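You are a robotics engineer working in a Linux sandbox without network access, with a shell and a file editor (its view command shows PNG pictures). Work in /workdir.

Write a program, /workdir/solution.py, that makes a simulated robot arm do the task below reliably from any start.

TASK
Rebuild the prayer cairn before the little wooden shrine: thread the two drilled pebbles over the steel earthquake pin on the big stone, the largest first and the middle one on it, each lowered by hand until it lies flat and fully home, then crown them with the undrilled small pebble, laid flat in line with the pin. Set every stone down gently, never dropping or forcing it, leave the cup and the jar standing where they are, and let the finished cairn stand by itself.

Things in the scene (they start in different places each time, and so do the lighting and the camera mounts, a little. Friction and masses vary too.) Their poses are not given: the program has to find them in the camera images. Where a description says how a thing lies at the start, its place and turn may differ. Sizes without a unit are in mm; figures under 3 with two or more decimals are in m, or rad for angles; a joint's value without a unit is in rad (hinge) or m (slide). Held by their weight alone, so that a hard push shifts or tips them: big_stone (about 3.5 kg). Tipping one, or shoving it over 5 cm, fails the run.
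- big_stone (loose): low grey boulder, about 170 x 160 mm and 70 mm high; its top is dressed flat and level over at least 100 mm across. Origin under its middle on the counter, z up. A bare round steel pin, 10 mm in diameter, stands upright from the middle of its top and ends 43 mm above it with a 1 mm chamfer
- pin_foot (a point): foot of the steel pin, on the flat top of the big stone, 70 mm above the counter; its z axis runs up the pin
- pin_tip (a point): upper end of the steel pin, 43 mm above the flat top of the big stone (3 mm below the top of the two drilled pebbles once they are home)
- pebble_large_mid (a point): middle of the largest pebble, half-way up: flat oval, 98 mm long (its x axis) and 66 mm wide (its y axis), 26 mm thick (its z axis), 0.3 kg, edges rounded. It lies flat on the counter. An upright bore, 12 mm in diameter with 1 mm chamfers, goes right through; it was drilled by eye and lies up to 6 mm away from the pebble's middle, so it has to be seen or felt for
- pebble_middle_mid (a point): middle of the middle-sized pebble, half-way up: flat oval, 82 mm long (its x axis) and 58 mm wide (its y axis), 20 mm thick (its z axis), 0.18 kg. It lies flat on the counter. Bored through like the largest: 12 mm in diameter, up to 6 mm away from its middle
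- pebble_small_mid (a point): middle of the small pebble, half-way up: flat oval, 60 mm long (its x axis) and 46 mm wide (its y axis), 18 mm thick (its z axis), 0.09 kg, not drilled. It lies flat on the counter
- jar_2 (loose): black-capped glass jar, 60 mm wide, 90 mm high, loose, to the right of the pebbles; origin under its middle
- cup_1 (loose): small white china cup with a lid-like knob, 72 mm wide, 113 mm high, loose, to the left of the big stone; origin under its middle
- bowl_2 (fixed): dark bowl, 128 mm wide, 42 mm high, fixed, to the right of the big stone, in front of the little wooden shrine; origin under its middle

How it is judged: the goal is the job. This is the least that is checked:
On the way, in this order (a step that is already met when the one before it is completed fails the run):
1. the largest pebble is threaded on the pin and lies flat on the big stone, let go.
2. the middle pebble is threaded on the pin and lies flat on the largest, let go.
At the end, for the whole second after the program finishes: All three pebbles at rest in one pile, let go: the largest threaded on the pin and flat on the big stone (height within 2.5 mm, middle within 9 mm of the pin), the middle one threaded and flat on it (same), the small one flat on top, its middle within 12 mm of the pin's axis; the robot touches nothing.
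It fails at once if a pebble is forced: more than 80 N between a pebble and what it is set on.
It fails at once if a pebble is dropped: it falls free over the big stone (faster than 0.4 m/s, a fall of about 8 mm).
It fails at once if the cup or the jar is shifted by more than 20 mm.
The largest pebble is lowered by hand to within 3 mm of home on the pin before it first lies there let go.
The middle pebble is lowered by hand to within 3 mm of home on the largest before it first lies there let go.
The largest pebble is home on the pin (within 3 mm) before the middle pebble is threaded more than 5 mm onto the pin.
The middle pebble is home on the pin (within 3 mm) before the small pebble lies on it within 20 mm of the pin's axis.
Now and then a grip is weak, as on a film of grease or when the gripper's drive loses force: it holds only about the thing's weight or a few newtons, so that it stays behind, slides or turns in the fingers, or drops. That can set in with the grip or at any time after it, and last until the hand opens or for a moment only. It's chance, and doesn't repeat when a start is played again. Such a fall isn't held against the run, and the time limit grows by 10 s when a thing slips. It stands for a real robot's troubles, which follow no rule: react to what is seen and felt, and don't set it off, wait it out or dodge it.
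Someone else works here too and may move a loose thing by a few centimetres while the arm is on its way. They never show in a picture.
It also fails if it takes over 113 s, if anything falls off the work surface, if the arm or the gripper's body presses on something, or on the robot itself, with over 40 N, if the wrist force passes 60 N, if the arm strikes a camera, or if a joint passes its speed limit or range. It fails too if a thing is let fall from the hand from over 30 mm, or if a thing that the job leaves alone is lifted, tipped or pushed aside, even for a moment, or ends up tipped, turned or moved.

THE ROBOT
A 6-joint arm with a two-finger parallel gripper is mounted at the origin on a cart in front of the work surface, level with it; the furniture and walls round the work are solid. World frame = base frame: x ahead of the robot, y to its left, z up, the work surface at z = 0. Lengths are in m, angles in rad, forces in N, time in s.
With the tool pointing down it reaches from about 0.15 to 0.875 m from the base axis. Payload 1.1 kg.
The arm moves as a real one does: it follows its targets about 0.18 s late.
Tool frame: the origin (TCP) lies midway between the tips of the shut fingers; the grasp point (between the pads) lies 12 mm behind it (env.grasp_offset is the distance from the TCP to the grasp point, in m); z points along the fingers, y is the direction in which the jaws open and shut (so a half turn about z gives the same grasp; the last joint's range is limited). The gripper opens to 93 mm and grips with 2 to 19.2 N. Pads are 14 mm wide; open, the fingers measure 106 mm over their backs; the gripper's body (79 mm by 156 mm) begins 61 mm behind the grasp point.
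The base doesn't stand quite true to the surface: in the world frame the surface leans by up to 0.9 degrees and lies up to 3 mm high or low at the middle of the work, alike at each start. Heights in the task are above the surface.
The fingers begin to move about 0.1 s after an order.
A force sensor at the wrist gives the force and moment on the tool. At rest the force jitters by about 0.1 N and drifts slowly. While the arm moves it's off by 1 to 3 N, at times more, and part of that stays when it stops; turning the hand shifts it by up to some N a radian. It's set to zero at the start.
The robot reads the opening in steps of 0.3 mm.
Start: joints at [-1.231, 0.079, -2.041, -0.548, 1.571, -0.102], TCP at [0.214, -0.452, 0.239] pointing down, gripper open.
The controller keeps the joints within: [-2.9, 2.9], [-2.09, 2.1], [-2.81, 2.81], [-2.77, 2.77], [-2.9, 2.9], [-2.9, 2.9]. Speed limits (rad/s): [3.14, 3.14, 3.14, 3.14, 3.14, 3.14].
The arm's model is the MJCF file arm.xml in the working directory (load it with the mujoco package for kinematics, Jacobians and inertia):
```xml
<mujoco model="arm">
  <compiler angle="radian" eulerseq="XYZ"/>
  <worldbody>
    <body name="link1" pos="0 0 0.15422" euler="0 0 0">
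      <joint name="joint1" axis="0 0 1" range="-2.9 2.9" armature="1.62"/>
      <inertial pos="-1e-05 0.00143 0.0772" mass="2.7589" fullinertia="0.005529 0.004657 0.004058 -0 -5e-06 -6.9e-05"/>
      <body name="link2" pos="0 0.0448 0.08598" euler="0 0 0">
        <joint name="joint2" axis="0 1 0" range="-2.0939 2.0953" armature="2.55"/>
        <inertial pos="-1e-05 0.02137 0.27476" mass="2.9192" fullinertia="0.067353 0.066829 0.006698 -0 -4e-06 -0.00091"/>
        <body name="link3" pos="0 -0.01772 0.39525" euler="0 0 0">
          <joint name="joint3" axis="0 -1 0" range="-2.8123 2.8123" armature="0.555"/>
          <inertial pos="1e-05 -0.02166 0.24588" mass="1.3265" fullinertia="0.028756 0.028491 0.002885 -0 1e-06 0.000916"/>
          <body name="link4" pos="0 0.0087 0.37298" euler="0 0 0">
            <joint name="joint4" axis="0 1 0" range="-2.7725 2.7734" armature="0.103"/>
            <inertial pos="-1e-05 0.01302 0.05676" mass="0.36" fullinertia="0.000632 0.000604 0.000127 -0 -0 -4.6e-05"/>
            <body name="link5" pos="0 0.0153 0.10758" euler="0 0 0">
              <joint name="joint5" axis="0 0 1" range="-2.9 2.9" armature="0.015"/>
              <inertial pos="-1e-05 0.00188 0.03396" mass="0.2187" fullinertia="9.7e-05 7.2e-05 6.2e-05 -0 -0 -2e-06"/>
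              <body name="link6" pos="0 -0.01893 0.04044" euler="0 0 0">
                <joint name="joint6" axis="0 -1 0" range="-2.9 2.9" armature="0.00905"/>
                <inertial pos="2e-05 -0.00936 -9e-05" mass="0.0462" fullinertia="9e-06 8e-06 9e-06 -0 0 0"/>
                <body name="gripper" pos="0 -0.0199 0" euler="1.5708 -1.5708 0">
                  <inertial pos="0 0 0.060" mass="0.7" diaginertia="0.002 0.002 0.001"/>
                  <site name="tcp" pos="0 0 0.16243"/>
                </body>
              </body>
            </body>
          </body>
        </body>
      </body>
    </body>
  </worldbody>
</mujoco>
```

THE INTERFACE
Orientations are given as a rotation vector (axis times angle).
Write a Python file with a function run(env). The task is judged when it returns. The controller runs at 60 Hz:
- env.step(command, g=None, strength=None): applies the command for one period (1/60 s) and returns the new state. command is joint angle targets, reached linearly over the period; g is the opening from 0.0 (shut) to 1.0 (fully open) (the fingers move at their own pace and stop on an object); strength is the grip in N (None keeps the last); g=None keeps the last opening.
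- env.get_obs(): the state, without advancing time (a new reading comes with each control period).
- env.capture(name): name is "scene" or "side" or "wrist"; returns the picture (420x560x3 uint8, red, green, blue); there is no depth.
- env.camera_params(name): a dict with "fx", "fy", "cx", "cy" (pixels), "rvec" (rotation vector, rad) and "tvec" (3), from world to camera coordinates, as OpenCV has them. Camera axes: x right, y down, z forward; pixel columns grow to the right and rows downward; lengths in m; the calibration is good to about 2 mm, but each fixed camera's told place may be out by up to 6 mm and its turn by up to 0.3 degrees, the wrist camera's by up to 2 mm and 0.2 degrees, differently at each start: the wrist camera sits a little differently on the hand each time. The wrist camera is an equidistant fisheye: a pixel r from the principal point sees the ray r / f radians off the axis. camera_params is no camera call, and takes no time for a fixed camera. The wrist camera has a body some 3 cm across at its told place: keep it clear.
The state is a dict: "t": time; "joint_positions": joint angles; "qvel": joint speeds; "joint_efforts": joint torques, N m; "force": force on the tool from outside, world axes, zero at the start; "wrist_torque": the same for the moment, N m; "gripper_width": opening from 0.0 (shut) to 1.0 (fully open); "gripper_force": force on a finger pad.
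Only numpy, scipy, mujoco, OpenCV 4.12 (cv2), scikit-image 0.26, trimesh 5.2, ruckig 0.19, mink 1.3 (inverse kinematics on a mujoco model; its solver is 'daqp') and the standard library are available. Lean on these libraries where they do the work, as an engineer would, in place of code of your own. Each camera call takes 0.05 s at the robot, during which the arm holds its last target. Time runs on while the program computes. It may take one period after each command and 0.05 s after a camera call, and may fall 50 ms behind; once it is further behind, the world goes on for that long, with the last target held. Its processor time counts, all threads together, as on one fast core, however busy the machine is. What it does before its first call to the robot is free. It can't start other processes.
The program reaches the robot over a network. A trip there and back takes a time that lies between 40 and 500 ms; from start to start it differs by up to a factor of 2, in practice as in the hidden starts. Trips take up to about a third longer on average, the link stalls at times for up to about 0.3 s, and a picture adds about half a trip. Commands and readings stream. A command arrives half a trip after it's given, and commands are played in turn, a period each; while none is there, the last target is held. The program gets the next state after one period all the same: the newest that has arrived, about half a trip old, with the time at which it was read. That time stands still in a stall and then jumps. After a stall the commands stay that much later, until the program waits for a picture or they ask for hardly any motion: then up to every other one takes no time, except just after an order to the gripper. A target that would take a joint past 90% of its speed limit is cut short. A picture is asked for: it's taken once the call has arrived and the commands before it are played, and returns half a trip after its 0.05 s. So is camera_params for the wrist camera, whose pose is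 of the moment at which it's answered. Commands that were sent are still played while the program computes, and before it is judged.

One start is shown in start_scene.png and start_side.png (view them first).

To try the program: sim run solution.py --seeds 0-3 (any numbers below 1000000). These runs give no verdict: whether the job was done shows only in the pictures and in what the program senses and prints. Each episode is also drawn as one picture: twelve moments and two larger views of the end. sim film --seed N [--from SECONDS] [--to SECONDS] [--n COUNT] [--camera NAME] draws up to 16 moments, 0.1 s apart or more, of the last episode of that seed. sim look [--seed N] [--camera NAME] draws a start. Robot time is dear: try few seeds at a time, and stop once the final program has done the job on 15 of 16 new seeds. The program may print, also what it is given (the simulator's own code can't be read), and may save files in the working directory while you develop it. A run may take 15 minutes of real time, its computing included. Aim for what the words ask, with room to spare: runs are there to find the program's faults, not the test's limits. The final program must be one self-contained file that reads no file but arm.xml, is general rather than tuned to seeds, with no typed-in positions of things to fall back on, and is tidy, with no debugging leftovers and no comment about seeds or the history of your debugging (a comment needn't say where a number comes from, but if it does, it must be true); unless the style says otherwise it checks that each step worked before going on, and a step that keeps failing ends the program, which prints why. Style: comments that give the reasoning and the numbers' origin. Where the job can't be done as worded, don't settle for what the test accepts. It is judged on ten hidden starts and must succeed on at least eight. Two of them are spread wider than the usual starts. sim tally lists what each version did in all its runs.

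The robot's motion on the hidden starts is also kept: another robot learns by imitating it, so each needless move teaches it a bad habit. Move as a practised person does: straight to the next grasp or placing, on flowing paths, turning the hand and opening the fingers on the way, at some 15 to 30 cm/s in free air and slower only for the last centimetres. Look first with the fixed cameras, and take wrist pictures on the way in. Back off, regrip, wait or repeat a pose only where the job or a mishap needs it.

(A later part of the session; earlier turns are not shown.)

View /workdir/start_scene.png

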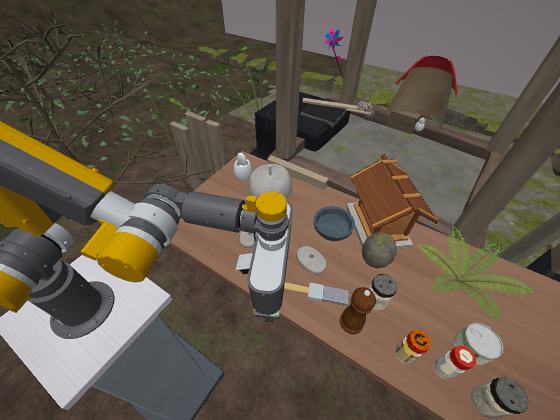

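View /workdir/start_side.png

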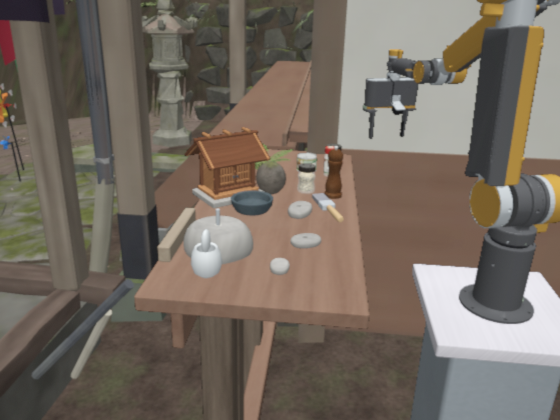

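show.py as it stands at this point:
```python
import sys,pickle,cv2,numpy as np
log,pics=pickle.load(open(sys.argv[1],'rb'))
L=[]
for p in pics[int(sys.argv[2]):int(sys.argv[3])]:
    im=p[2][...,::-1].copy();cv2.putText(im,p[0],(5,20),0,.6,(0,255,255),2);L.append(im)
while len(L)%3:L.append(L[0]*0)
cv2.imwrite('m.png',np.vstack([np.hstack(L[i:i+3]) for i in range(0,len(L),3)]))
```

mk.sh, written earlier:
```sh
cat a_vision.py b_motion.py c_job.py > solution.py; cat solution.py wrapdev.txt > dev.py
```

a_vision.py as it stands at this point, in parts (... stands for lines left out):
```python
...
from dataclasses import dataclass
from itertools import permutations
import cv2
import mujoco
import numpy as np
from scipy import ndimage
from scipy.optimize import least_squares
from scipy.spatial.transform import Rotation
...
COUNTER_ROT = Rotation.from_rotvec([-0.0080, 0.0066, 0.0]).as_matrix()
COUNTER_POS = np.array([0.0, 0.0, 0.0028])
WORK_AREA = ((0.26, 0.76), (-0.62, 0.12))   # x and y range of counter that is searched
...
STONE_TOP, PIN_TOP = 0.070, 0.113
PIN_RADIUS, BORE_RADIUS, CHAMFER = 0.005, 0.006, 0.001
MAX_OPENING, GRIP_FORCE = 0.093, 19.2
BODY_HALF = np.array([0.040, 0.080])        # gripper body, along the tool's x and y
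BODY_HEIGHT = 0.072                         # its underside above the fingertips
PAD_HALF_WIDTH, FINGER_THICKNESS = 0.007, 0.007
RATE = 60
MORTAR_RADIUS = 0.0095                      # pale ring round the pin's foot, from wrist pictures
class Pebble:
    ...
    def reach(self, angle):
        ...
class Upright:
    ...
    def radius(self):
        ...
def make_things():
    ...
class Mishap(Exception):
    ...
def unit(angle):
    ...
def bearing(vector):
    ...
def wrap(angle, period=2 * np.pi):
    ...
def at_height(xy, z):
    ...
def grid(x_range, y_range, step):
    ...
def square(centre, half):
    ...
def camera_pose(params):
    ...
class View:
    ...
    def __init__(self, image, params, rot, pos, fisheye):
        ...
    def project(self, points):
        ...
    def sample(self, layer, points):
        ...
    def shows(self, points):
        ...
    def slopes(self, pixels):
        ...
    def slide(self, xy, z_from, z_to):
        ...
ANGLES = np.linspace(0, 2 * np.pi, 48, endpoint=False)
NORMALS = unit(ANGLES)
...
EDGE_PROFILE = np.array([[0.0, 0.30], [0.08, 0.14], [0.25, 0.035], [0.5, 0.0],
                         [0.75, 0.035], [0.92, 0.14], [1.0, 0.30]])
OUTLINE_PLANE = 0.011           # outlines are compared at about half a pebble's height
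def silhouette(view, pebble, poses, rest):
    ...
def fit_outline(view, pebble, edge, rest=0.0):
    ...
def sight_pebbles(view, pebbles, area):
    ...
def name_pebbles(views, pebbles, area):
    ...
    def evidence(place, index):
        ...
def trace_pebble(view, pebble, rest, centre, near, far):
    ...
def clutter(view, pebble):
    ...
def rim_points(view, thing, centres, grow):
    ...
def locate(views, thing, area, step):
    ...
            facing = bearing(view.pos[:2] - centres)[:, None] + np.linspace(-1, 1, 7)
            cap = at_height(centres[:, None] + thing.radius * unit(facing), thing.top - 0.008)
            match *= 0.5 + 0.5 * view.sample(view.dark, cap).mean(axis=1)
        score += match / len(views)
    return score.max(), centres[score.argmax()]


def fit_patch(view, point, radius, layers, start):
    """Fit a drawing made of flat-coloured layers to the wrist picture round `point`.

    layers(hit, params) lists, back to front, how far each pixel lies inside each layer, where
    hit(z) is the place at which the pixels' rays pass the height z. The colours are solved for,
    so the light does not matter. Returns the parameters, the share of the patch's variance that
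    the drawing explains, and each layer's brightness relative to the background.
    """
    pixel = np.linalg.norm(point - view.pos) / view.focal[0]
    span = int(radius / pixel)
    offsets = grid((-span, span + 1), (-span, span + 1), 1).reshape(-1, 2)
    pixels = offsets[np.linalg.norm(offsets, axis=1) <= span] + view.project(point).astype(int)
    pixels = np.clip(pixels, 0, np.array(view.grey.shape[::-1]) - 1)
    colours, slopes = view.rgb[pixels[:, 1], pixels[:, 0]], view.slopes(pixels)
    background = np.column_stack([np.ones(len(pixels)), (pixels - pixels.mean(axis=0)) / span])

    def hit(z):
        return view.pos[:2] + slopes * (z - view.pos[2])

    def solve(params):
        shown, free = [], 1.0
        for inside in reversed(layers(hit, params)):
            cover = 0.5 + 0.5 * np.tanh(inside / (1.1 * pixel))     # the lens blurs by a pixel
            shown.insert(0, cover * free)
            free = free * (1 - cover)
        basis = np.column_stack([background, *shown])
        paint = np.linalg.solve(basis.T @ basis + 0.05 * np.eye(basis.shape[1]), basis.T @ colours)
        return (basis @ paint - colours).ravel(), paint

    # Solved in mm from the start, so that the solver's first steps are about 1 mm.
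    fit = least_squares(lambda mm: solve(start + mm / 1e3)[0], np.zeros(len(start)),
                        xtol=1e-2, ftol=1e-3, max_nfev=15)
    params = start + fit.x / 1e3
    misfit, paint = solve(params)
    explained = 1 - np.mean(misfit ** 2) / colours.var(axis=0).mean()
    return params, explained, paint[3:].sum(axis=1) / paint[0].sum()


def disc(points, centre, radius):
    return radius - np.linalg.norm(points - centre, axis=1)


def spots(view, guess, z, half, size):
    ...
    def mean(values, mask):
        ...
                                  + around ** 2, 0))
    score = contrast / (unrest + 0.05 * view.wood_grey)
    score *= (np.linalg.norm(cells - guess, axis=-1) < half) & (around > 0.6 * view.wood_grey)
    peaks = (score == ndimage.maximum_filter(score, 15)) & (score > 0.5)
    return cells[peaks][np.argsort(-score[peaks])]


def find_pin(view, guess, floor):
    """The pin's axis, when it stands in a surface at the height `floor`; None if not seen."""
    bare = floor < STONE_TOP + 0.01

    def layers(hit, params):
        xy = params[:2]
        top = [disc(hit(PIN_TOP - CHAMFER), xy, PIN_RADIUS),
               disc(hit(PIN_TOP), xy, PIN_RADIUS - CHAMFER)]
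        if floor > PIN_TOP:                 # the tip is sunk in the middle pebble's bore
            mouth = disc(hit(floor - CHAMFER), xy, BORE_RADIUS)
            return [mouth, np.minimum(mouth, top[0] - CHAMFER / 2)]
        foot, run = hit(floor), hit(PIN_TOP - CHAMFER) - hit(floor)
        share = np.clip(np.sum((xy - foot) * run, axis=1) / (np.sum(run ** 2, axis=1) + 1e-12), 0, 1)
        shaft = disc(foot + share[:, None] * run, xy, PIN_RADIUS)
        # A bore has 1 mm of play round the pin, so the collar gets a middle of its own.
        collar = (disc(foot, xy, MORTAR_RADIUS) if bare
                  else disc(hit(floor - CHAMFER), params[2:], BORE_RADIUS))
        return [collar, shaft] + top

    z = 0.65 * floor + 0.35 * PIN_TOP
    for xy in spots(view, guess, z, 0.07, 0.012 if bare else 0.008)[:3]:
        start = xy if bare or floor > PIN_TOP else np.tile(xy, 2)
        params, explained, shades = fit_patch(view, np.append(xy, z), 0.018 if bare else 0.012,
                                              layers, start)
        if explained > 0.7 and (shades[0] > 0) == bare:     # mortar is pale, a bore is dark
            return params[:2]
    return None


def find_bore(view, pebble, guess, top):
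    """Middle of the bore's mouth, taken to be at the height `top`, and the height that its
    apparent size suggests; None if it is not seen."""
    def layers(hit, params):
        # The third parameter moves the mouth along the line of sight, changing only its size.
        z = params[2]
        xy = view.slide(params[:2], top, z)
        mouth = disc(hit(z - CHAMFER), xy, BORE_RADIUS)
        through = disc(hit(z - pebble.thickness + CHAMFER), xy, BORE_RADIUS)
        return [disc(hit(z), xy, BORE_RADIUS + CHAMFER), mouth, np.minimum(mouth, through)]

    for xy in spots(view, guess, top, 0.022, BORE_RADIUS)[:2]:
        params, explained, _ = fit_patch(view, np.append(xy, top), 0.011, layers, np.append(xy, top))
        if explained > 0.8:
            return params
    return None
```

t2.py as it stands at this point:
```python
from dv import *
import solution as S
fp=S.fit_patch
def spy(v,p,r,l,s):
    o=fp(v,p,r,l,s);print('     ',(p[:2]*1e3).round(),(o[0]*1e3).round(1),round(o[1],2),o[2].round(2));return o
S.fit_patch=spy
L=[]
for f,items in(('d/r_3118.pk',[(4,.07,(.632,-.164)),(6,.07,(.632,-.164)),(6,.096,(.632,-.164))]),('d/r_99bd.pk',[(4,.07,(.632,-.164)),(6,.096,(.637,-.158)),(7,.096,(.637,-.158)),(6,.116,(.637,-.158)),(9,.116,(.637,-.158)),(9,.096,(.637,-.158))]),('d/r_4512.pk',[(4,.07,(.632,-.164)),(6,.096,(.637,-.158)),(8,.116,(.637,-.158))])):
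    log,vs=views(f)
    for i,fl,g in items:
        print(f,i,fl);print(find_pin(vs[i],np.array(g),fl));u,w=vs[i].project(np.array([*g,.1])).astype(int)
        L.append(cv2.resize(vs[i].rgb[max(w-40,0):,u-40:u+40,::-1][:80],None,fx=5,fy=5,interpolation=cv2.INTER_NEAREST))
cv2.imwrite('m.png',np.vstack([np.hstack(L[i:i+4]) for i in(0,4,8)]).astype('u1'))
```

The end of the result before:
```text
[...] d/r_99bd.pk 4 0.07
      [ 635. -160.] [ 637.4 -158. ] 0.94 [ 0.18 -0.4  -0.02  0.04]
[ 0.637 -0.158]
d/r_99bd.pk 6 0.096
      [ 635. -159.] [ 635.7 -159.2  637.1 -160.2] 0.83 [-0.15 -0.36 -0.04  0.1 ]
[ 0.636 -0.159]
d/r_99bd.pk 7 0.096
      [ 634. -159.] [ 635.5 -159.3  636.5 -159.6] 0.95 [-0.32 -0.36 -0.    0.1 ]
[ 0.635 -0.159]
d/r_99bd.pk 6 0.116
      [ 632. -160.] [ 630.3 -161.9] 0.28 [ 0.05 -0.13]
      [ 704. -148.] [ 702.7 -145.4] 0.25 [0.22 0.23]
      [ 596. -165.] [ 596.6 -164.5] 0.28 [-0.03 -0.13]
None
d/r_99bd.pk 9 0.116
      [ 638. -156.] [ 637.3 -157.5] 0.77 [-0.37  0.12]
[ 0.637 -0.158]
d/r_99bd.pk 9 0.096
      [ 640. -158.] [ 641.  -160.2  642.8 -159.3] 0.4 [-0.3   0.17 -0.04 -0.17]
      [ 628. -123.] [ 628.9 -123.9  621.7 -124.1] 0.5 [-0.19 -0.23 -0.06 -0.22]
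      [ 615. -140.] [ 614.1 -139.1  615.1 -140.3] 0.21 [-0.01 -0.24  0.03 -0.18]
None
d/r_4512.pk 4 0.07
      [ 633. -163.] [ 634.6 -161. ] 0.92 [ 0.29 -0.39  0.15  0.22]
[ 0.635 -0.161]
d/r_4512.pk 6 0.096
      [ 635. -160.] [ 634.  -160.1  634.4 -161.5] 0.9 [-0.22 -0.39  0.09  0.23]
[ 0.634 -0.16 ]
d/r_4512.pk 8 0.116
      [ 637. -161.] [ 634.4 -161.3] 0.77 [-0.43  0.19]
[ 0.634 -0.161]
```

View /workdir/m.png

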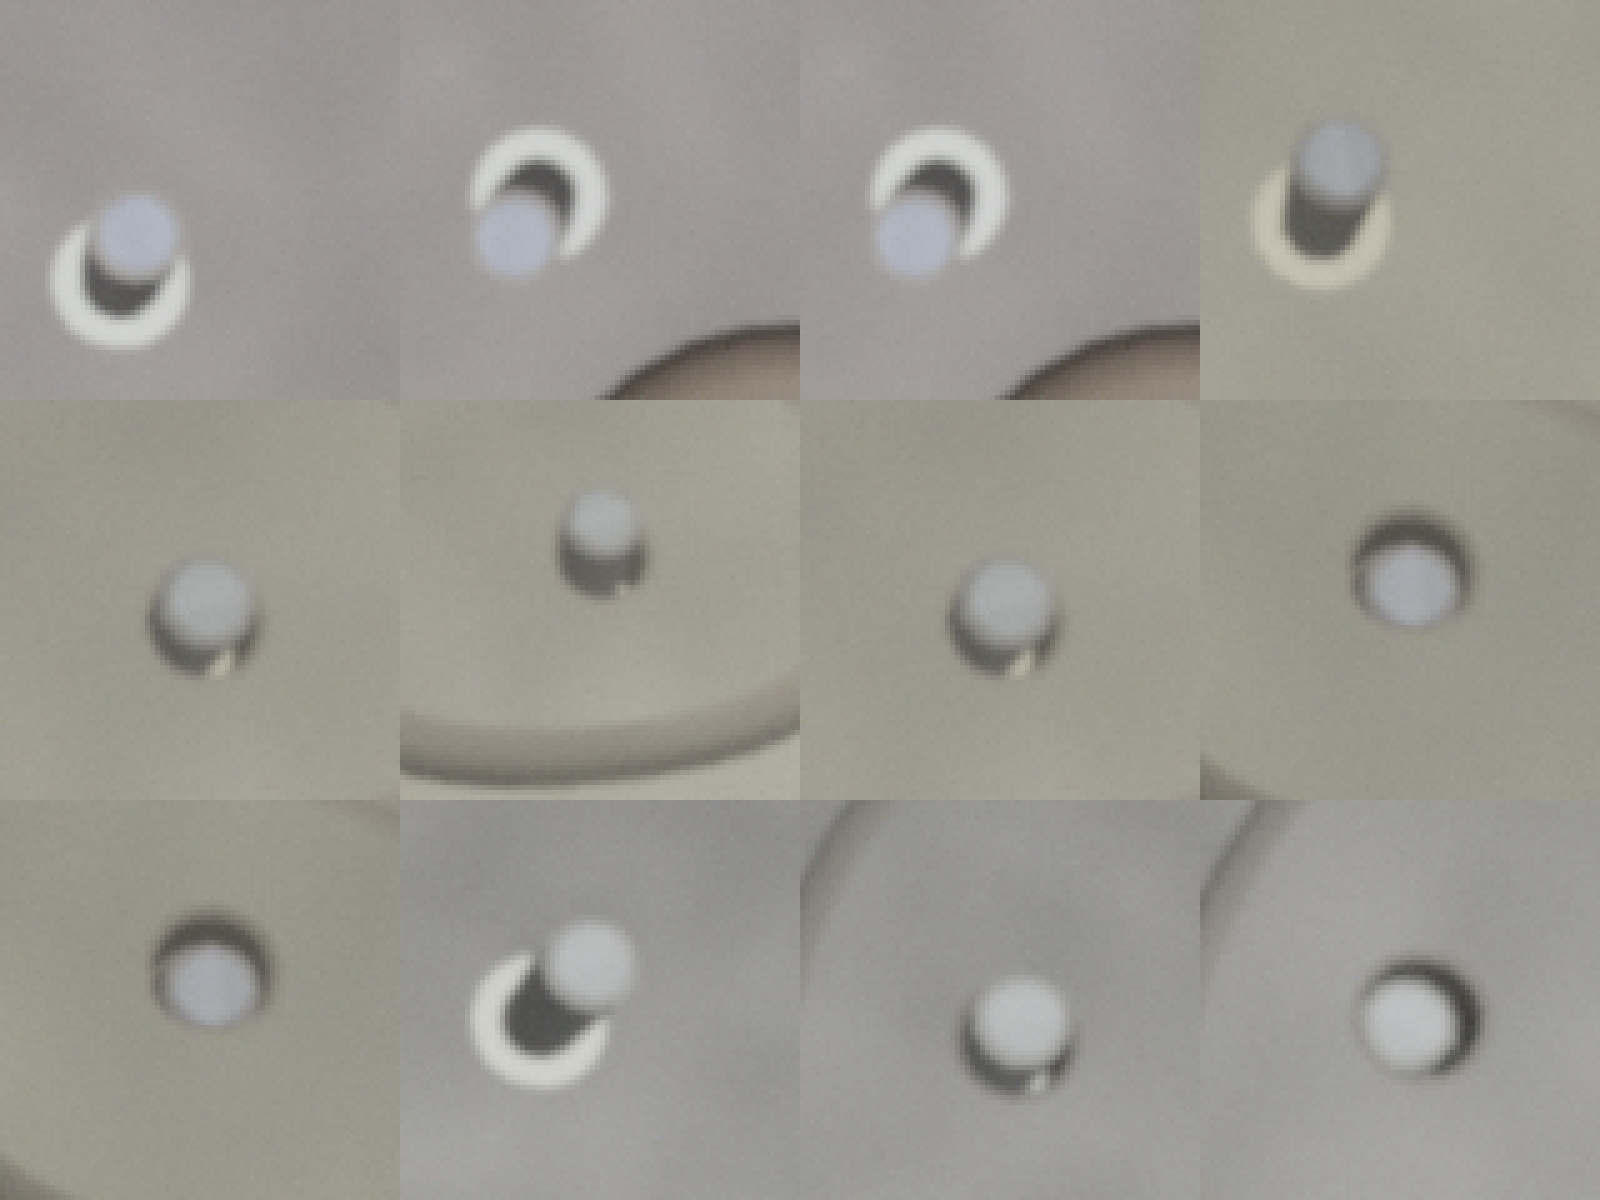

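```bash
cd /workdir; python - <<'E'
s=open('a_vision.py').read()
a=s.index('def fit_patch');b=s.index('def disc(')
s=s[:a]+'''def fit_patch(view, point, radius, layers, starts):
    """Fit a drawing made of flat-coloured layers to the wrist picture round `point`.

    layers(hit, params) lists, back to front, how far each pixel lies inside each layer, where
    hit(z) is the place at which the pixels' rays pass the height z. The colours are solved for,
    so the light does not matter. The fit sets out from the best of `starts`. Returns the
    parameters, the share of the patch's pattern that the drawing explains, and by what share
    each layer is brighter than the background.
    """
    pixel = np.linalg.norm(point - view.pos) / view.focal[0]
    span = int(radius / pixel)
    offsets = grid((-span, span + 1), (-span, span + 1), 1).reshape(-1, 2)
    offsets = offsets[np.linalg.norm(offsets, axis=1) <= span]
    pixels = np.clip(offsets + view.project(point).astype(int), 0, np.array(view.grey.shape[::-1]) - 1)
    colours, slopes = view.rgb[pixels[:, 1], pixels[:, 0]], view.slopes(pixels)
    background = np.column_stack([np.ones(len(pixels)), offsets / span])

    def hit(z):
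        return view.pos[:2] + slopes * (z - view.pos[2])

    def paint(drawing):
        shown, free = [], 1.0
        for inside in reversed(drawing):
            cover = 0.5 + 0.5 * np.tanh(inside / (1.1 * pixel))     # the lens blurs by a pixel
            shown.insert(0, cover * free)
            free = free * (1 - cover)
        basis = np.column_stack([background, *shown])
        tones = np.linalg.solve(basis.T @ basis + 0.05 * np.eye(basis.shape[1]), basis.T @ colours)
        return (basis @ tones - colours).ravel(), tones

    start = min(starts, key=lambda params: np.sum(paint(layers(hit, params))[0] ** 2))
    # Solved in mm from the start, so that the solver's first steps are about 1 mm.
    fit = least_squares(lambda mm: paint(layers(hit, start + mm / 1e3))[0], np.zeros(len(start)),
                        xtol=1e-2, ftol=3e-3, max_nfev=10)
    params = start + fit.x / 1e3
    misfit, tones = paint(layers(hit, params))
    explained = 1 - np.sum(misfit ** 2) / np.sum(paint([])[0] ** 2)
    return params, explained, tones[3:].sum(axis=1) / tones[0].sum()


'''+s[b:]
s=s.replace('''    return radius - np.linalg.norm(points - centre, axis=1)
''','''    return radius - np.hypot(*(points - centre).T)


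def rod(hit, xy, low, high):
    """How far pixels lie inside the pin's outline between two heights."""
    foot, run = hit(low), hit(high) - hit(low)
    share = np.sum((xy - foot) * run, axis=1) / (np.sum(run ** 2, axis=1) + 1e-12)
    return disc(foot + np.clip(share, 0, 1)[:, None] * run, xy, PIN_RADIUS)
''')
a=s.index('def find_pin');b=s.index('def find_bore')
s=s[:a]+'''def find_pin(view, guess, floor):
    """The pin's axis, if it looks as it should with the pile built up to the height `floor`."""
    def tip(hit, xy):
        return [disc(hit(PIN_TOP - CHAMFER), xy, PIN_RADIUS),
                disc(hit(PIN_TOP), xy, PIN_RADIUS - CHAMFER)]

    def in_mortar(hit, xy):
        return [rod(hit, xy, floor, PIN_TOP - CHAMFER), *tip(hit, xy)]

    def bare(hit, xy):
        return [disc(hit(floor), xy, MORTAR_RADIUS), *in_mortar(hit, xy)]

    # A bore has 1 mm of play round the pin, so it gets a middle of its own, params[2:].
    def half_threaded(hit, params):
        mouth = disc(hit(floor - CHAMFER), params[2:], BORE_RADIUS)
        glint = np.min([mouth, disc(hit(STONE_TOP), params[2:], BORE_RADIUS),      # of the mortar
                        -rod(hit, params[:2], STONE_TOP, floor)], axis=0)
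        return [mouth, glint, *in_mortar(hit, params[:2])]

    def sunk(hit, params):
        mouth = disc(hit(floor - CHAMFER), params[2:], BORE_RADIUS)
        return [mouth] + [np.minimum(mouth, layer) for layer in tip(hit, params[:2])]

    layers = bare if floor < STONE_TOP + 0.01 else half_threaded if floor < PIN_TOP else sunk
    size, z = (0.012 if layers is bare else 0.007), 0.65 * floor + 0.35 * PIN_TOP
    for spot in spots(view, guess, z, 0.07, size)[:3]:
        around = at_height(spot + 0.04 * NORMALS[None], STONE_TOP)
        if view.sample(view.wood, around).mean() > 0.1:     # the pin has stone all round it
            continue
        starts = grid(*square(spot, 0.0041), 0.002).reshape(-1, 2)
        params, explained, shades = fit_patch(view, np.append(spot, z), size + 0.005, layers,
                                              starts if layers is bare else np.tile(starts, 2))
        # Mortar is pale; a bore and the pin's side are dark; its tip is about as light as stone.
        if layers is bare:
            fitting = shades[0] > 0.05 and shades[1] < -0.1
        else:
            fitting = shades[0] < -0.1 and np.linalg.norm(params[2:] - params[:2]) < 0.0025
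        if fitting and shades[-1] > -0.25 and explained > 0.7:
            return params[:2]
    return None


'''+s[b:]
s=s.replace('''        params, explained, _ = fit_patch(view, np.append(xy, top), 0.011, layers, np.append(xy, top))
        if explained > 0.8:''','''        point = np.append(xy, top)
        params, explained, shades = fit_patch(view, point, 0.011, layers, [point])
        if explained > 0.8 and shades[1] < -0.1:''')
open('a_vision.py','w').write(s)
E
sh mk.sh; sed -i 's/print(find_pin(vs\[i\],np.array(g),fl))/t=time.time();print(find_pin(vs[i],np.array(g),fl),time.time()-t)/' t2.py; OMP_NUM_THREADS=1 python t2.py
```

```text
d/r_3118.pk 4 0.07
      [ 629. -153.] [ 632.9 -155.3] 0.91 [ 0.3  -0.36  0.14  0.17]
[ 0.633 -0.155] 0.06423783302307129
d/r_3118.pk 6 0.07
      [ 630. -154.] [ 631.8 -154.4] 0.89 [ 0.31 -0.34  0.14  0.17]
[ 0.632 -0.154] 0.06237173080444336
d/r_3118.pk 6 0.096
      [ 634. -157.] [ 635.7 -158.3  635.  -157.6] 0.57 [ 0.71  0.28  0.22  0.32 -0.19]
      [ 612. -164.] [ 605.9 -168.4  608.3 -167.8] 0.41 [-0.29 -0.33  0.01  0.17  0.2 ]
None 0.16920113563537598
d/r_99bd.pk 4 0.07
      [ 635. -160.] [ 637.4 -158. ] 0.94 [ 0.18 -0.4  -0.02  0.04]
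[ 0.637 -0.158] 0.06650185585021973
d/r_99bd.pk 6 0.096
      [ 636. -160.] [ 635.8 -158.9  636.8 -159.9] 0.93 [-0.34  0.21 -0.32 -0.01  0.1 ]
[ 0.636 -0.159] 0.10462737083435059
d/r_99bd.pk 7 0.096
      [ 635. -160.] [ 635.4 -159.2  636.5 -159.9] 0.97 [-0.34  0.2  -0.36 -0.    0.09]
[ 0.635 -0.159] 0.07201075553894043
d/r_99bd.pk 6 0.116
      [ 634. -160.] [ 635.9 -158.9  634.1 -161. ] 0.79 [-0.25 -0.04  0.1 ]
      [ 688. -167.] [ 688.8 -168.8  687.7 -172.1] 0.44 [-0.52 -0.42 -0.39]
None 0.08837080001831055
d/r_99bd.pk 9 0.116
      [ 638. -157.] [ 636.6 -157.5  638.1 -157.5] 0.96 [-0.4  -0.07  0.14]
[ 0.637 -0.157] 0.04991602897644043
d/r_99bd.pk 9 0.096
      [ 641. -159.] [ 637.2 -157.6  635.  -158.1] 0.31 [ 0.05  0.05 -0.02 -0.23  0.2 ]
      [ 614. -139.] [ 618.4 -133.   615.1 -139.2] 0.44 [ 0.01 -0.15 -0.44  0.   -0.28]
None 0.15605688095092773
d/r_4512.pk 4 0.07
      [ 633. -163.] [ 634.6 -161. ] 0.92 [ 0.29 -0.39  0.15  0.22]
[ 0.635 -0.161] 0.06100177764892578
d/r_4512.pk 6 0.096
      [ 634. -160.] [ 634.1 -160.1  634.5 -161.1] 0.95 [-0.42  0.23 -0.36  0.1   0.23]
[ 0.634 -0.16 ] 0.08351731300354004
d/r_4512.pk 8 0.116
      [ 636. -161.] [ 633.7 -161.2  634.9 -161.6] 0.97 [-0.51  0.05  0.19]
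[ 0.634 -0.161] 0.05170416831970215
```

```bash
cd /workdir; sed -i 's/shades\[-1\] > -0.25 and explained > 0.7:/shades[-1] > -0.25 and explained > 0.81:/' a_vision.py; sh mk.sh; sim run dev.py --seeds 8,4,9,11 | grep -v drawn
```

```text
seed 8: ran (37.13 s, 0.47 s of it while the program computed)
  peaks (forces smoothed over 0.04 s; joint_speed as a share of its limit): {'wrist_N': 12.95, 'joint_speed': 0.7}; upsets: ['pebble_large was moved 16 mm at 3.0 s']
  printed:
        large pebble [ 0.4379 -0.1694  1.3875]
        seen 0.9 [ 0.4483 -0.1361  1.2566] 3.8917
        grasp [ 0.4483 -0.1361  0.004  -1.885 ] skew 0 room 52 0.088 bore [ 3.7215 -2.6948]
        held 65.5 4.5 10.200763711764012 5.3
    6.3 s, large pebble: it slipped out of the fingers
        search {'large pebble': (np.float64(0.8241646545507253), array([ 0.4488, -0.1357,  1.2828])), 'middle pebble': (np.float64(0.782063548348598), array([ 0.3413, -0.2747,  1.3875])), 'small pebble': (np.float64(0.9145807340607153), array([ 0.454 , -0.0319,  1.4399]))}
        seen 0.9 [ 0.4522 -0.1374  1.2566] 9.8417
        grasp [ 0.4522 -0.1374  0.004  -1.885 ] skew 0 room 48 0.088 bore [ 3.427  -2.9286]
        held 65.2 4.4 19.198789845686406 11.2333
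        pin [ 0.6324 -0.1554] [ 0.632 -0.164] 13.3
        bore [ 3.8059 -1.6388] dz -3.5
        seat -0.0 [-1.8904  0.6201  3.1042] [0. 0. 0. 0.] 16.675
        middle pebble [ 0.3413 -0.2747  1.3875]
        seen 0.89 [ 0.3436 -0.2766  1.3875] 19.6667
        grasp [ 0.3436 -0.2766  0.004   1.3875] skew 0 room 107 0.07999999999999999 bore [ 2.8232 -2.7826]
        held 57.1 4.4 19.27349265140947 21.0667
        pin [ 0.6314 -0.156 ] [ 0.6324 -0.1554] 23.4083
        bore [ 2.2473 -1.5087] dz -3.3
        seat -0.1 [-1.0863  0.28    3.3714] [0. 0. 0. 0.] 26.0583
        small pebble [ 0.4569 -0.0322  1.4399]
        seen 0.88 [ 0.4531 -0.0361  1.4137] 28.7667
        grasp [ 0.4531 -0.0361  0.004   1.4137] skew 0 room 55 0.06799999999999998 bore None
        held 44.8 4.4 19.367931528543068 29.9917
        pin [ 0.6315 -0.1549] [ 0.6314 -0.156 ] 32.0917
        seat -0.2 [-0.6104 -0.0767  3.077 ] [0. 0. 0. 0.] 34.1417
        home? 0.83 [ 0.6325 -0.1519  0.    ] [ 0.6315 -0.1549]
    The cairn stands.
    saved d/r_2c2a.pk
seed 4: ran (31.08 s, 0.33 s of it while the program computed)
  peaks (forces smoothed over 0.04 s; joint_speed as a share of its limit): {'wrist_N': 7.14, 'joint_speed': 0.57}
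  printed:
        large pebble [ 0.4422 -0.1233  2.8274]
        seen 0.92 [ 0.4386 -0.1231  2.906 ] 3.9583
        grasp [ 0.4386 -0.1231  0.004  -0.2356] skew 0 room 45 0.088 bore [ 3.5298 -2.9893]
        held 65.2 4.4 19.246022016741335 5.2583
        pin [ 0.648  -0.1962] [ 0.644 -0.188] 7.1333
        bore [ 4.598  -2.0633] dz -4.2
        seat -0.0 [-1.3603  0.729   3.0218] [0. 0. 0. 0.] 10.575
        middle pebble [ 0.4455 -0.4495  0.9948]
        refresh jar 0.74 0.71 [-0.006  0.   ]
        seen 0.88 [ 0.4465 -0.4488  0.9687] 13.6
        grasp [ 0.4465 -0.4488  0.004   1.405 ] skew 25 room 13 0.08704509063146748 bore [-0.9943  3.9172]
        held 62.2 4.5 19.168668626596165 14.8417
        pin [ 0.647  -0.1966] [ 0.648  -0.1962] 17.1
        bore [-1.3508  4.9157] dz -5.9
        seat -0.1 [-0.7757  0.6961  3.1686] [0. 0. 0. 0.] 19.8667
        small pebble [ 0.3775 -0.2323  1.4137]
        seen 0.89 [ 0.3738 -0.2334  1.4137] 22.5417
        grasp [ 0.3738 -0.2334  0.004   1.4137] skew 0 room 48 0.06799999999999998 bore None
        held 44.8 4.4 19.384033067326527 23.7667
        pin [ 0.6469 -0.1959] [ 0.647  -0.1966] 25.9
        seat -0.1 [-1.3489  0.3515  3.385 ] [0. 0. 0. 0.] 28.0
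        home? 0.88 [ 0.6479 -0.1989  0.9163] [ 0.6469 -0.1959]
    The cairn stands.
    saved d/r_2783.pk
seed 9: ran (31.79 s, 0.29 s of it while the program computed)
  peaks (forces smoothed over 0.04 s; joint_speed as a share of its limit): {'wrist_N': 17.08, 'joint_speed': 0.65}; upsets: ['pebble_large was moved 22 mm at 3.4 s']
  printed:
        large pebble [ 0.4321 -0.0241  1.3352]
        seen 0.8 [ 0.4089 -0.0476  1.309 ] 4.4583
        grasp [ 0.4089 -0.0476  0.004  -1.8326] skew 0 room 155 0.088 bore [ 3.1034 -2.7647]
        held 65.2 4.6 19.25628951197723 5.9083
        pin [ 0.6451 -0.2164] [ 0.644 -0.212] 8.1667
        bore [ 5.3823 -2.3648] dz -5.6
        seat 5.6 [-2.3943  1.347  12.386 ] [ 0.6396 -0.314   0.      0.    ] 11.0333
        middle pebble [ 0.3961 -0.2848  0.8116]
        seen 0.91 [ 0.3931 -0.2861  0.8116] 14.0583
        grasp [ 0.3931 -0.2861  0.004   0.8116] skew 0 room 57 0.07999999999999999 bore [ 2.9187 -3.0979]
        held 57.1 4.4 19.26883418869693 15.3417
        pin [ 0.6464 -0.216 ] [ 0.6451 -0.2164] 17.475
        bore [ 2.4222 -3.3488] dz -2.3
        seat -0.1 [-1.2304  0.4507  3.1693] [0. 0. 0. 0.] 20.35
        small pebble [ 0.4604 -0.3995  2.8013]
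        seen 0.89 [ 0.4575 -0.4002  2.8013] 23.175
        grasp [ 0.4575 -0.4002  0.004   1.2305] skew 90 room 18 0.08199999999999998 bore None
        held 58.6 4.4 19.395430597651284 24.4417
        pin [ 0.6466 -0.216 ] [ 0.6464 -0.216 ] 26.625
        seat -0.1 [-0.869   0.1041  3.1264] [0. 0. 0. 0.] 28.6333
        home? 0.77 [ 0.6476 -0.218   2.7489] [ 0.6466 -0.216 ]
    The cairn stands.
    saved d/r_315e.pk
seed 11: ran (31.58 s, 0.33 s of it while the program computed)
  peaks (forces smoothed over 0.04 s; joint_speed as a share of its limit): {'wrist_N': 9.35, 'joint_speed': 0.58}
  printed:
        large pebble [ 0.4565 -0.2576  2.1729]
        seen 0.92 [ 0.4535 -0.2574  2.1729] 4.0333
        grasp [ 0.4535 -0.2574  0.004  -0.9687] skew 0 room 25 0.088 bore [ 3.16   -2.4318]
        held 65.5 4.4 19.250927529938053 5.3167
        pin [ 0.6257 -0.1978] [ 0.632 -0.2  ] 7.275
        bore [ 4.3286 -2.2202] dz 4.2
        seat -0.1 [-0.6881  0.7943  3.0607] [0. 0. 0. 0.] 10.6583
        middle pebble [ 0.4747 -0.1182  1.9897]
        refresh cup 0.88 0.87 [0. 0.]
        seen 0.97 [ 0.4623 -0.1102  1.9635] 13.3083
        grasp [ 0.4623 -0.1102  0.004  -1.1781] skew 0 room 27 0.07999999999999999 bore [-2.7604  3.3461]
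        held 57.1 4.4 19.283517534204293 14.6583
        pin [ 0.6261 -0.1957] [ 0.6257 -0.1978] 16.8167
        bore [-1.9375  3.8323] dz -2.8
        seat -0.1 [-0.5641  0.3954  3.5985] [0. 0. 0. 0.] 19.6917
        small pebble [ 0.3635 -0.3175  0.5236]
        seen 0.96 [ 0.3641 -0.3205  0.5236] 22.725
        grasp [ 0.3641 -0.3205  0.004   0.5236] skew 0 room 49 0.06799999999999998 bore None
        held 44.5 4.5 19.227455259738235 24.0333
        pin [ 0.626  -0.1985] [ 0.6261 -0.1957] 26.1667
        seat -0.1 [-0.8708  0.149   3.0092] [0. 0. 0. 0.] 28.3083
        home? 0.84 [ 0.627  -0.1995  0.5236] [ 0.626  -0.1985]
    The cairn stands.
    saved d/r_163c.pk
4 run
```

```bash
cd /workdir; python tr.py d/r_315e.pk 5.7 11.9 6; python show.py d/r_315e.pk 3 9
```

View /workdir/m.png

```text
5.71 [408.9 -47.5   4. ] [407.6 -47.3   7.3] g 0 88.1 0.0 [-0.1 -1.2 -0.5] [ 0.    0.01 -0.01]
5.82 [408.9 -47.5   4. ] [408.1 -47.4   4.9] g 0 84.5 0.0 [-0.1 -0.5 -0.4] [ 0.    0.01 -0.01]
5.89 [408.9 -47.5   4. ] [408.6 -47.5   4.5] g 0 67.3 4.6 [ 4.4 -1.9 -5.8] [-0.27 -1.19 -0.01]
6.02 [408.9 -47.5   4.4] [408.9 -47.6   4.6] g 0 65.2 19.2 [-2.5  0.4  4.8] [ 0.14  0.58 -0.01]
6.13 [408.9 -47.5   8.8] [409.  -47.6   4.6] g 0 65.2 19.2 [-2.7  0.4  5.7] [ 0.17  0.62 -0.  ]
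6.20 [409.4 -47.6  21.1] [409.  -47.6   4.6] g 0 65.2 19.2 [-3.   0.4  6.1] [ 0.18  0.68 -0.01]
6.32 [414.8 -49.6  36.8] [409.  -47.6   4.6] g 0 65.2 19.2 [-2.9  0.4  6.2] [ 0.18  0.69 -0.01]
6.40 [430.5 -55.9  50.4] [409.  -47.6   4.6] g 0 65.2 19.2 [ 0.6 -0.3  0.6] [ 0.   -0.07 -0.  ]
6.53 [453.1 -65.1  62. ] [408.  -47.4   8.3] g 0 65.2 19.2 [ 0.2 -0.1 -4.8] [ 0.01  0.01 -0.  ]
6.63 [476.8 -74.7  73.4] [409.  -47.7  19.8] g 0 65.2 19.2 [-0.9  1.  -4.3] [ 0.03  0.07 -0.01]
6.73 [500.6 -84.4  84.8] [415.9 -50.1  33.3] g 0 65.2 19.2 [-1.4 -0.1 -3.8] [0.04 0.09 0.  ]
6.83 [524.3 -94.   96.1] [429.6 -55.3  45.5] g 0 65.2 19.2 [ 0.1  0.3 -3.2] [ 0.02  0.03 -0.01]
6.92 [ 548.1 -103.7  107.5] [448.7 -63.   57.2] g 0 65.2 19.2 [-0.6 -0.2 -1.2] [ 0.01  0.04 -0.01]
7.02 [ 571.6 -113.2  118.7] [468.2 -70.9  67.3] g 0 65.2 19.2 [-0.8  0.2 -3.9] [0.02 0.04 0.  ]
7.12 [ 591.2 -121.2  128.1] [491.8 -80.4  79.8] g 0 65.2 19.2 [ 0.1 -0.8 -4.6] [-0.01 -0.01 -0.  ]
7.22 [ 600.9 -125.1  132.8] [517.3 -90.8  92.2] g 0 65.2 19.2 [ 0.4  0.  -4. ] [ 0.01  0.   -0.  ]
7.31 [ 602.6 -125.8  133.6] [536.9 -98.8 101.7] g 0 65.2 19.2 [-0.8 -1.3 -3.8] [ 0.   -0.01  0.01]
7.43 [ 602.7 -125.8  133.6] [ 565.7 -110.5  115.5] g 0 65.2 19.2 [ 0.2 -0.9 -3.3] [-0.01 -0.05 -0.  ]
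7.50 [ 602.7 -125.8  133.6] [ 578.9 -115.9  121.9] g 0 65.2 19.2 [ 0.1 -1.2 -3.8] [-0.03 -0.08 -0.  ]
7.62 [ 602.7 -125.8  133.6] [ 593.8 -122.1  129.2] g 0 65.2 19.2 [-0.  -0.2 -3.1] [-0.03 -0.09  0.01]
7.71 [ 602.7 -125.8  133.6] [ 598.6 -124.1  131.4] g 0 65.2 19.2 [ 0.4  0.1 -3.2] [-0.01 -0.04  0.  ]
8.22 [ 602.7 -126.   133.6] [ 602.5 -125.7  133.5] g 0 65.2 19.2 [-0.3 -0.2 -3.7] [ 0.   -0.01  0.  ]
8.33 [ 605.2 -130.8  133.4] [ 602.5 -125.8  133.5] g 0 65.2 19.2 [-0.5 -0.2 -3.8] [-0.   -0.01  0.01]
8.43 [ 612.6 -145.1  132.7] [ 602.6 -125.8  133.6] g 0 65.2 19.2 [-0.4 -0.3 -3.9] [ 0.01 -0.01  0.  ]
8.53 [ 621.7 -162.9  131.8] [ 602.7 -125.9  133.6] g 0 65.2 19.2 [-0.6 -0.1 -3.7] [0.02 0.   0.  ]
8.63 [ 630.8 -180.6  131. ] [ 603.6 -127.5  133.6] g 0 65.2 19.2 [-0.9  1.1 -3.8] [0.07 0.03 0.  ]
8.72 [ 639.6 -197.8  130. ] [ 607.1 -133.7  133.5] g 0 65.2 19.2 [-0.7  0.8 -3.3] [0.07 0.02 0.  ]
8.81 [ 645.  -208.3  127.9] [ 612.4 -143.8  133.1] g 0 65.2 19.2 [ 0.   0.4 -3.6] [0.05 0.01 0.01]
8.93 [ 645.9 -210.1  124.4] [ 621.7 -162.1  132.1] g 0 65.2 19.2 [ 0.1  0.7 -3.8] [ 0.02  0.01 -0.  ]
9.01 [ 645.9 -210.1  121.6] [ 628.9 -176.4  131.2] g 0 65.2 19.2 [-0.4 -0.2 -4.2] [ 0.   -0.01 -0.  ]
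9.12 [ 645.9 -210.2  119.7] [ 637.7 -194.   129.9] g 0 65.2 19.2 [-0.6 -1.3 -3.7] [-0.06 -0.04 -0.  ]
9.22 [ 645.9 -210.2  117.9] [ 642.8 -205.   127.2] g 0 65.2 19.2 [ 0.4 -0.8 -3.2] [-0.07 -0.04  0.  ]
9.32 [ 645.8 -210.2  116.1] [ 644.3 -208.5  124. ] g 0 65.2 19.2 [-0.3 -0.2 -4.4] [-0.02 -0.01  0.01]
9.42 [ 645.8 -210.2  114.3] [ 645.5 -209.4  122.5] g 0 65.2 19.2 [ 0.3 -0.4 -2.9] [-0.06 -0.12  0.01]
9.53 [ 645.8 -210.2  112.1] [ 646.4 -210.   121.2] g 0 65.2 19.2 [ 0.9 -1.2 -1.6] [-0.14 -0.21  0.02]
9.62 [ 645.8 -210.2  109. ] [ 646.6 -210.3  119.5] g 0 65.2 19.2 [ 1.6 -1.4 -2.9] [-0.25 -0.4   0.01]
9.72 [ 645.8 -210.3  105.5] [ 646.8 -210.5  117.6] g 0 65.2 19.2 [ 1.5 -1.3 -2.9] [-0.22 -0.35  0.02]
9.82 [ 645.8 -210.3  102. ] [ 646.7 -210.6  115.8] g 0 65.2 19.2 [ 2.1 -1.9 -2.6] [-0.28 -0.46  0.01]
9.93 [ 645.7 -210.3   98.5] [ 646.7 -210.7  113.5] g 0 65.2 19.2 [ 2.9 -1.9 -2.5] [-0.35 -0.57  0.02]
9.97 [ 645.8 -210.4   95. ] [ 646.7 -210.7  112.1] g 0 65.2 19.2 [ 3.5 -2.  -2.8] [-0.36 -0.63  0.02]
10.10 [ 645.8 -210.4   91.5] [ 646.7 -210.7  108.2] g 0 65.2 19.2 [ 4.  -2.8 -2.1] [-0.44 -0.81  0.03]
10.21 [ 645.8 -210.5   88. ] [ 646.7 -210.8  104.5] g 0 65.2 19.2 [ 4.6 -2.5 -1.9] [-0.46 -0.88  0.04]
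10.31 [ 645.9 -210.5   84.5] [ 646.7 -210.8  101. ] g 0 65.2 19.2 [ 5.  -3.  -2.3] [-0.46 -0.88  0.04]
10.38 [ 645.9 -210.6   81.3] [ 646.7 -210.8   98.7] g 0 65.2 19.2 [ 5.1 -2.8 -2.4] [-0.46 -0.88  0.03]
10.53 [ 646.  -210.7   79. ] [ 646.7 -210.8   93.1] g 0 65.2 19.2 [ 4.4 -2.6 -2.1] [-0.44 -0.85  0.04]
10.62 [ 646.  -210.7   77.2] [ 646.7 -210.9   90.1] g 0 65.2 19.2 [ 4.6 -2.5 -2.7] [-0.44 -0.83  0.03]
10.71 [ 646.1 -210.8   75.6] [ 646.6 -210.9   86.9] g 0 65.2 19.2 [ 4.3 -2.8 -2.7] [-0.42 -0.8   0.03]
10.82 [ 646.1 -210.8   74.9] [ 646.6 -210.9   83.2] g 0 65.2 19.2 [ 4.4 -2.4 -2.3] [-0.42 -0.8   0.03]
10.93 [ 646.2 -210.8   74.5] [ 646.6 -211.    80.6] g 0 65.2 19.2 [ 4.2 -2.8 -2.2] [-0.42 -0.8   0.03]
11.02 [ 646.2 -210.8   78.8] [ 646.8 -211.1   80.2] g 0 65.2 19.2 [-3.6  1.6  8.4] [ 0.11  0.9  -0.08]
11.12 [ 646.3 -210.8   80.2] [ 647.5 -211.4   80.2] g 83 65.2 19.2 [-5.1  1.8 12.9] [ 0.15  1.22 -0.11]
11.21 [ 646.3 -210.8   80.2] [ 647.9 -211.6   80.2] g 83 65.2 19.2 [-5.5  2.3 14.6] [ 0.17  1.36 -0.12]
11.32 [ 646.3 -210.8   80.2] [ 648.1 -211.7   80.2] g 83 65.2 19.2 [-5.8  2.3 16. ] [ 0.19  1.41 -0.12]
11.43 [ 646.3 -210.8   80.2] [ 647.7 -211.3   79.9] g 83 66.4 0.0 [ 0.1 -0.5  1.7] [-0.02 -0.05 -0.01]
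11.52 [ 646.3 -210.8   80.6] [ 645.8 -210.4   78.2] g 83 79.1 0.0 [-0.1 -0.5 -0.5] [ 0.    0.01 -0.  ]
11.62 [ 646.3 -210.7   85. ] [ 645.5 -210.3   78. ] g 83 82.7 0.0 [-0.2 -0.5 -0.3] [ 0.  0. -0.]
11.72 [ 646.4 -210.6   97.4] [ 645.4 -210.3   78.1] g 83 83.3 0.0 [-0.2 -0.4 -0.5] [ 0.   -0.01 -0.01]
11.82 [ 645.7 -210.8  114.3] [ 645.5 -210.3   78.7] g 83 83.3 0.0 [-0.4 -0.3 -0.4] [-0. -0.  0.]
11.90 [ 638.8 -212.7  127.4] [ 645.5 -210.4   79.2] g 83 83.3 0.0 [-0.2 -0.5 -0.4] [-0.   -0.01 -0.  ]
```

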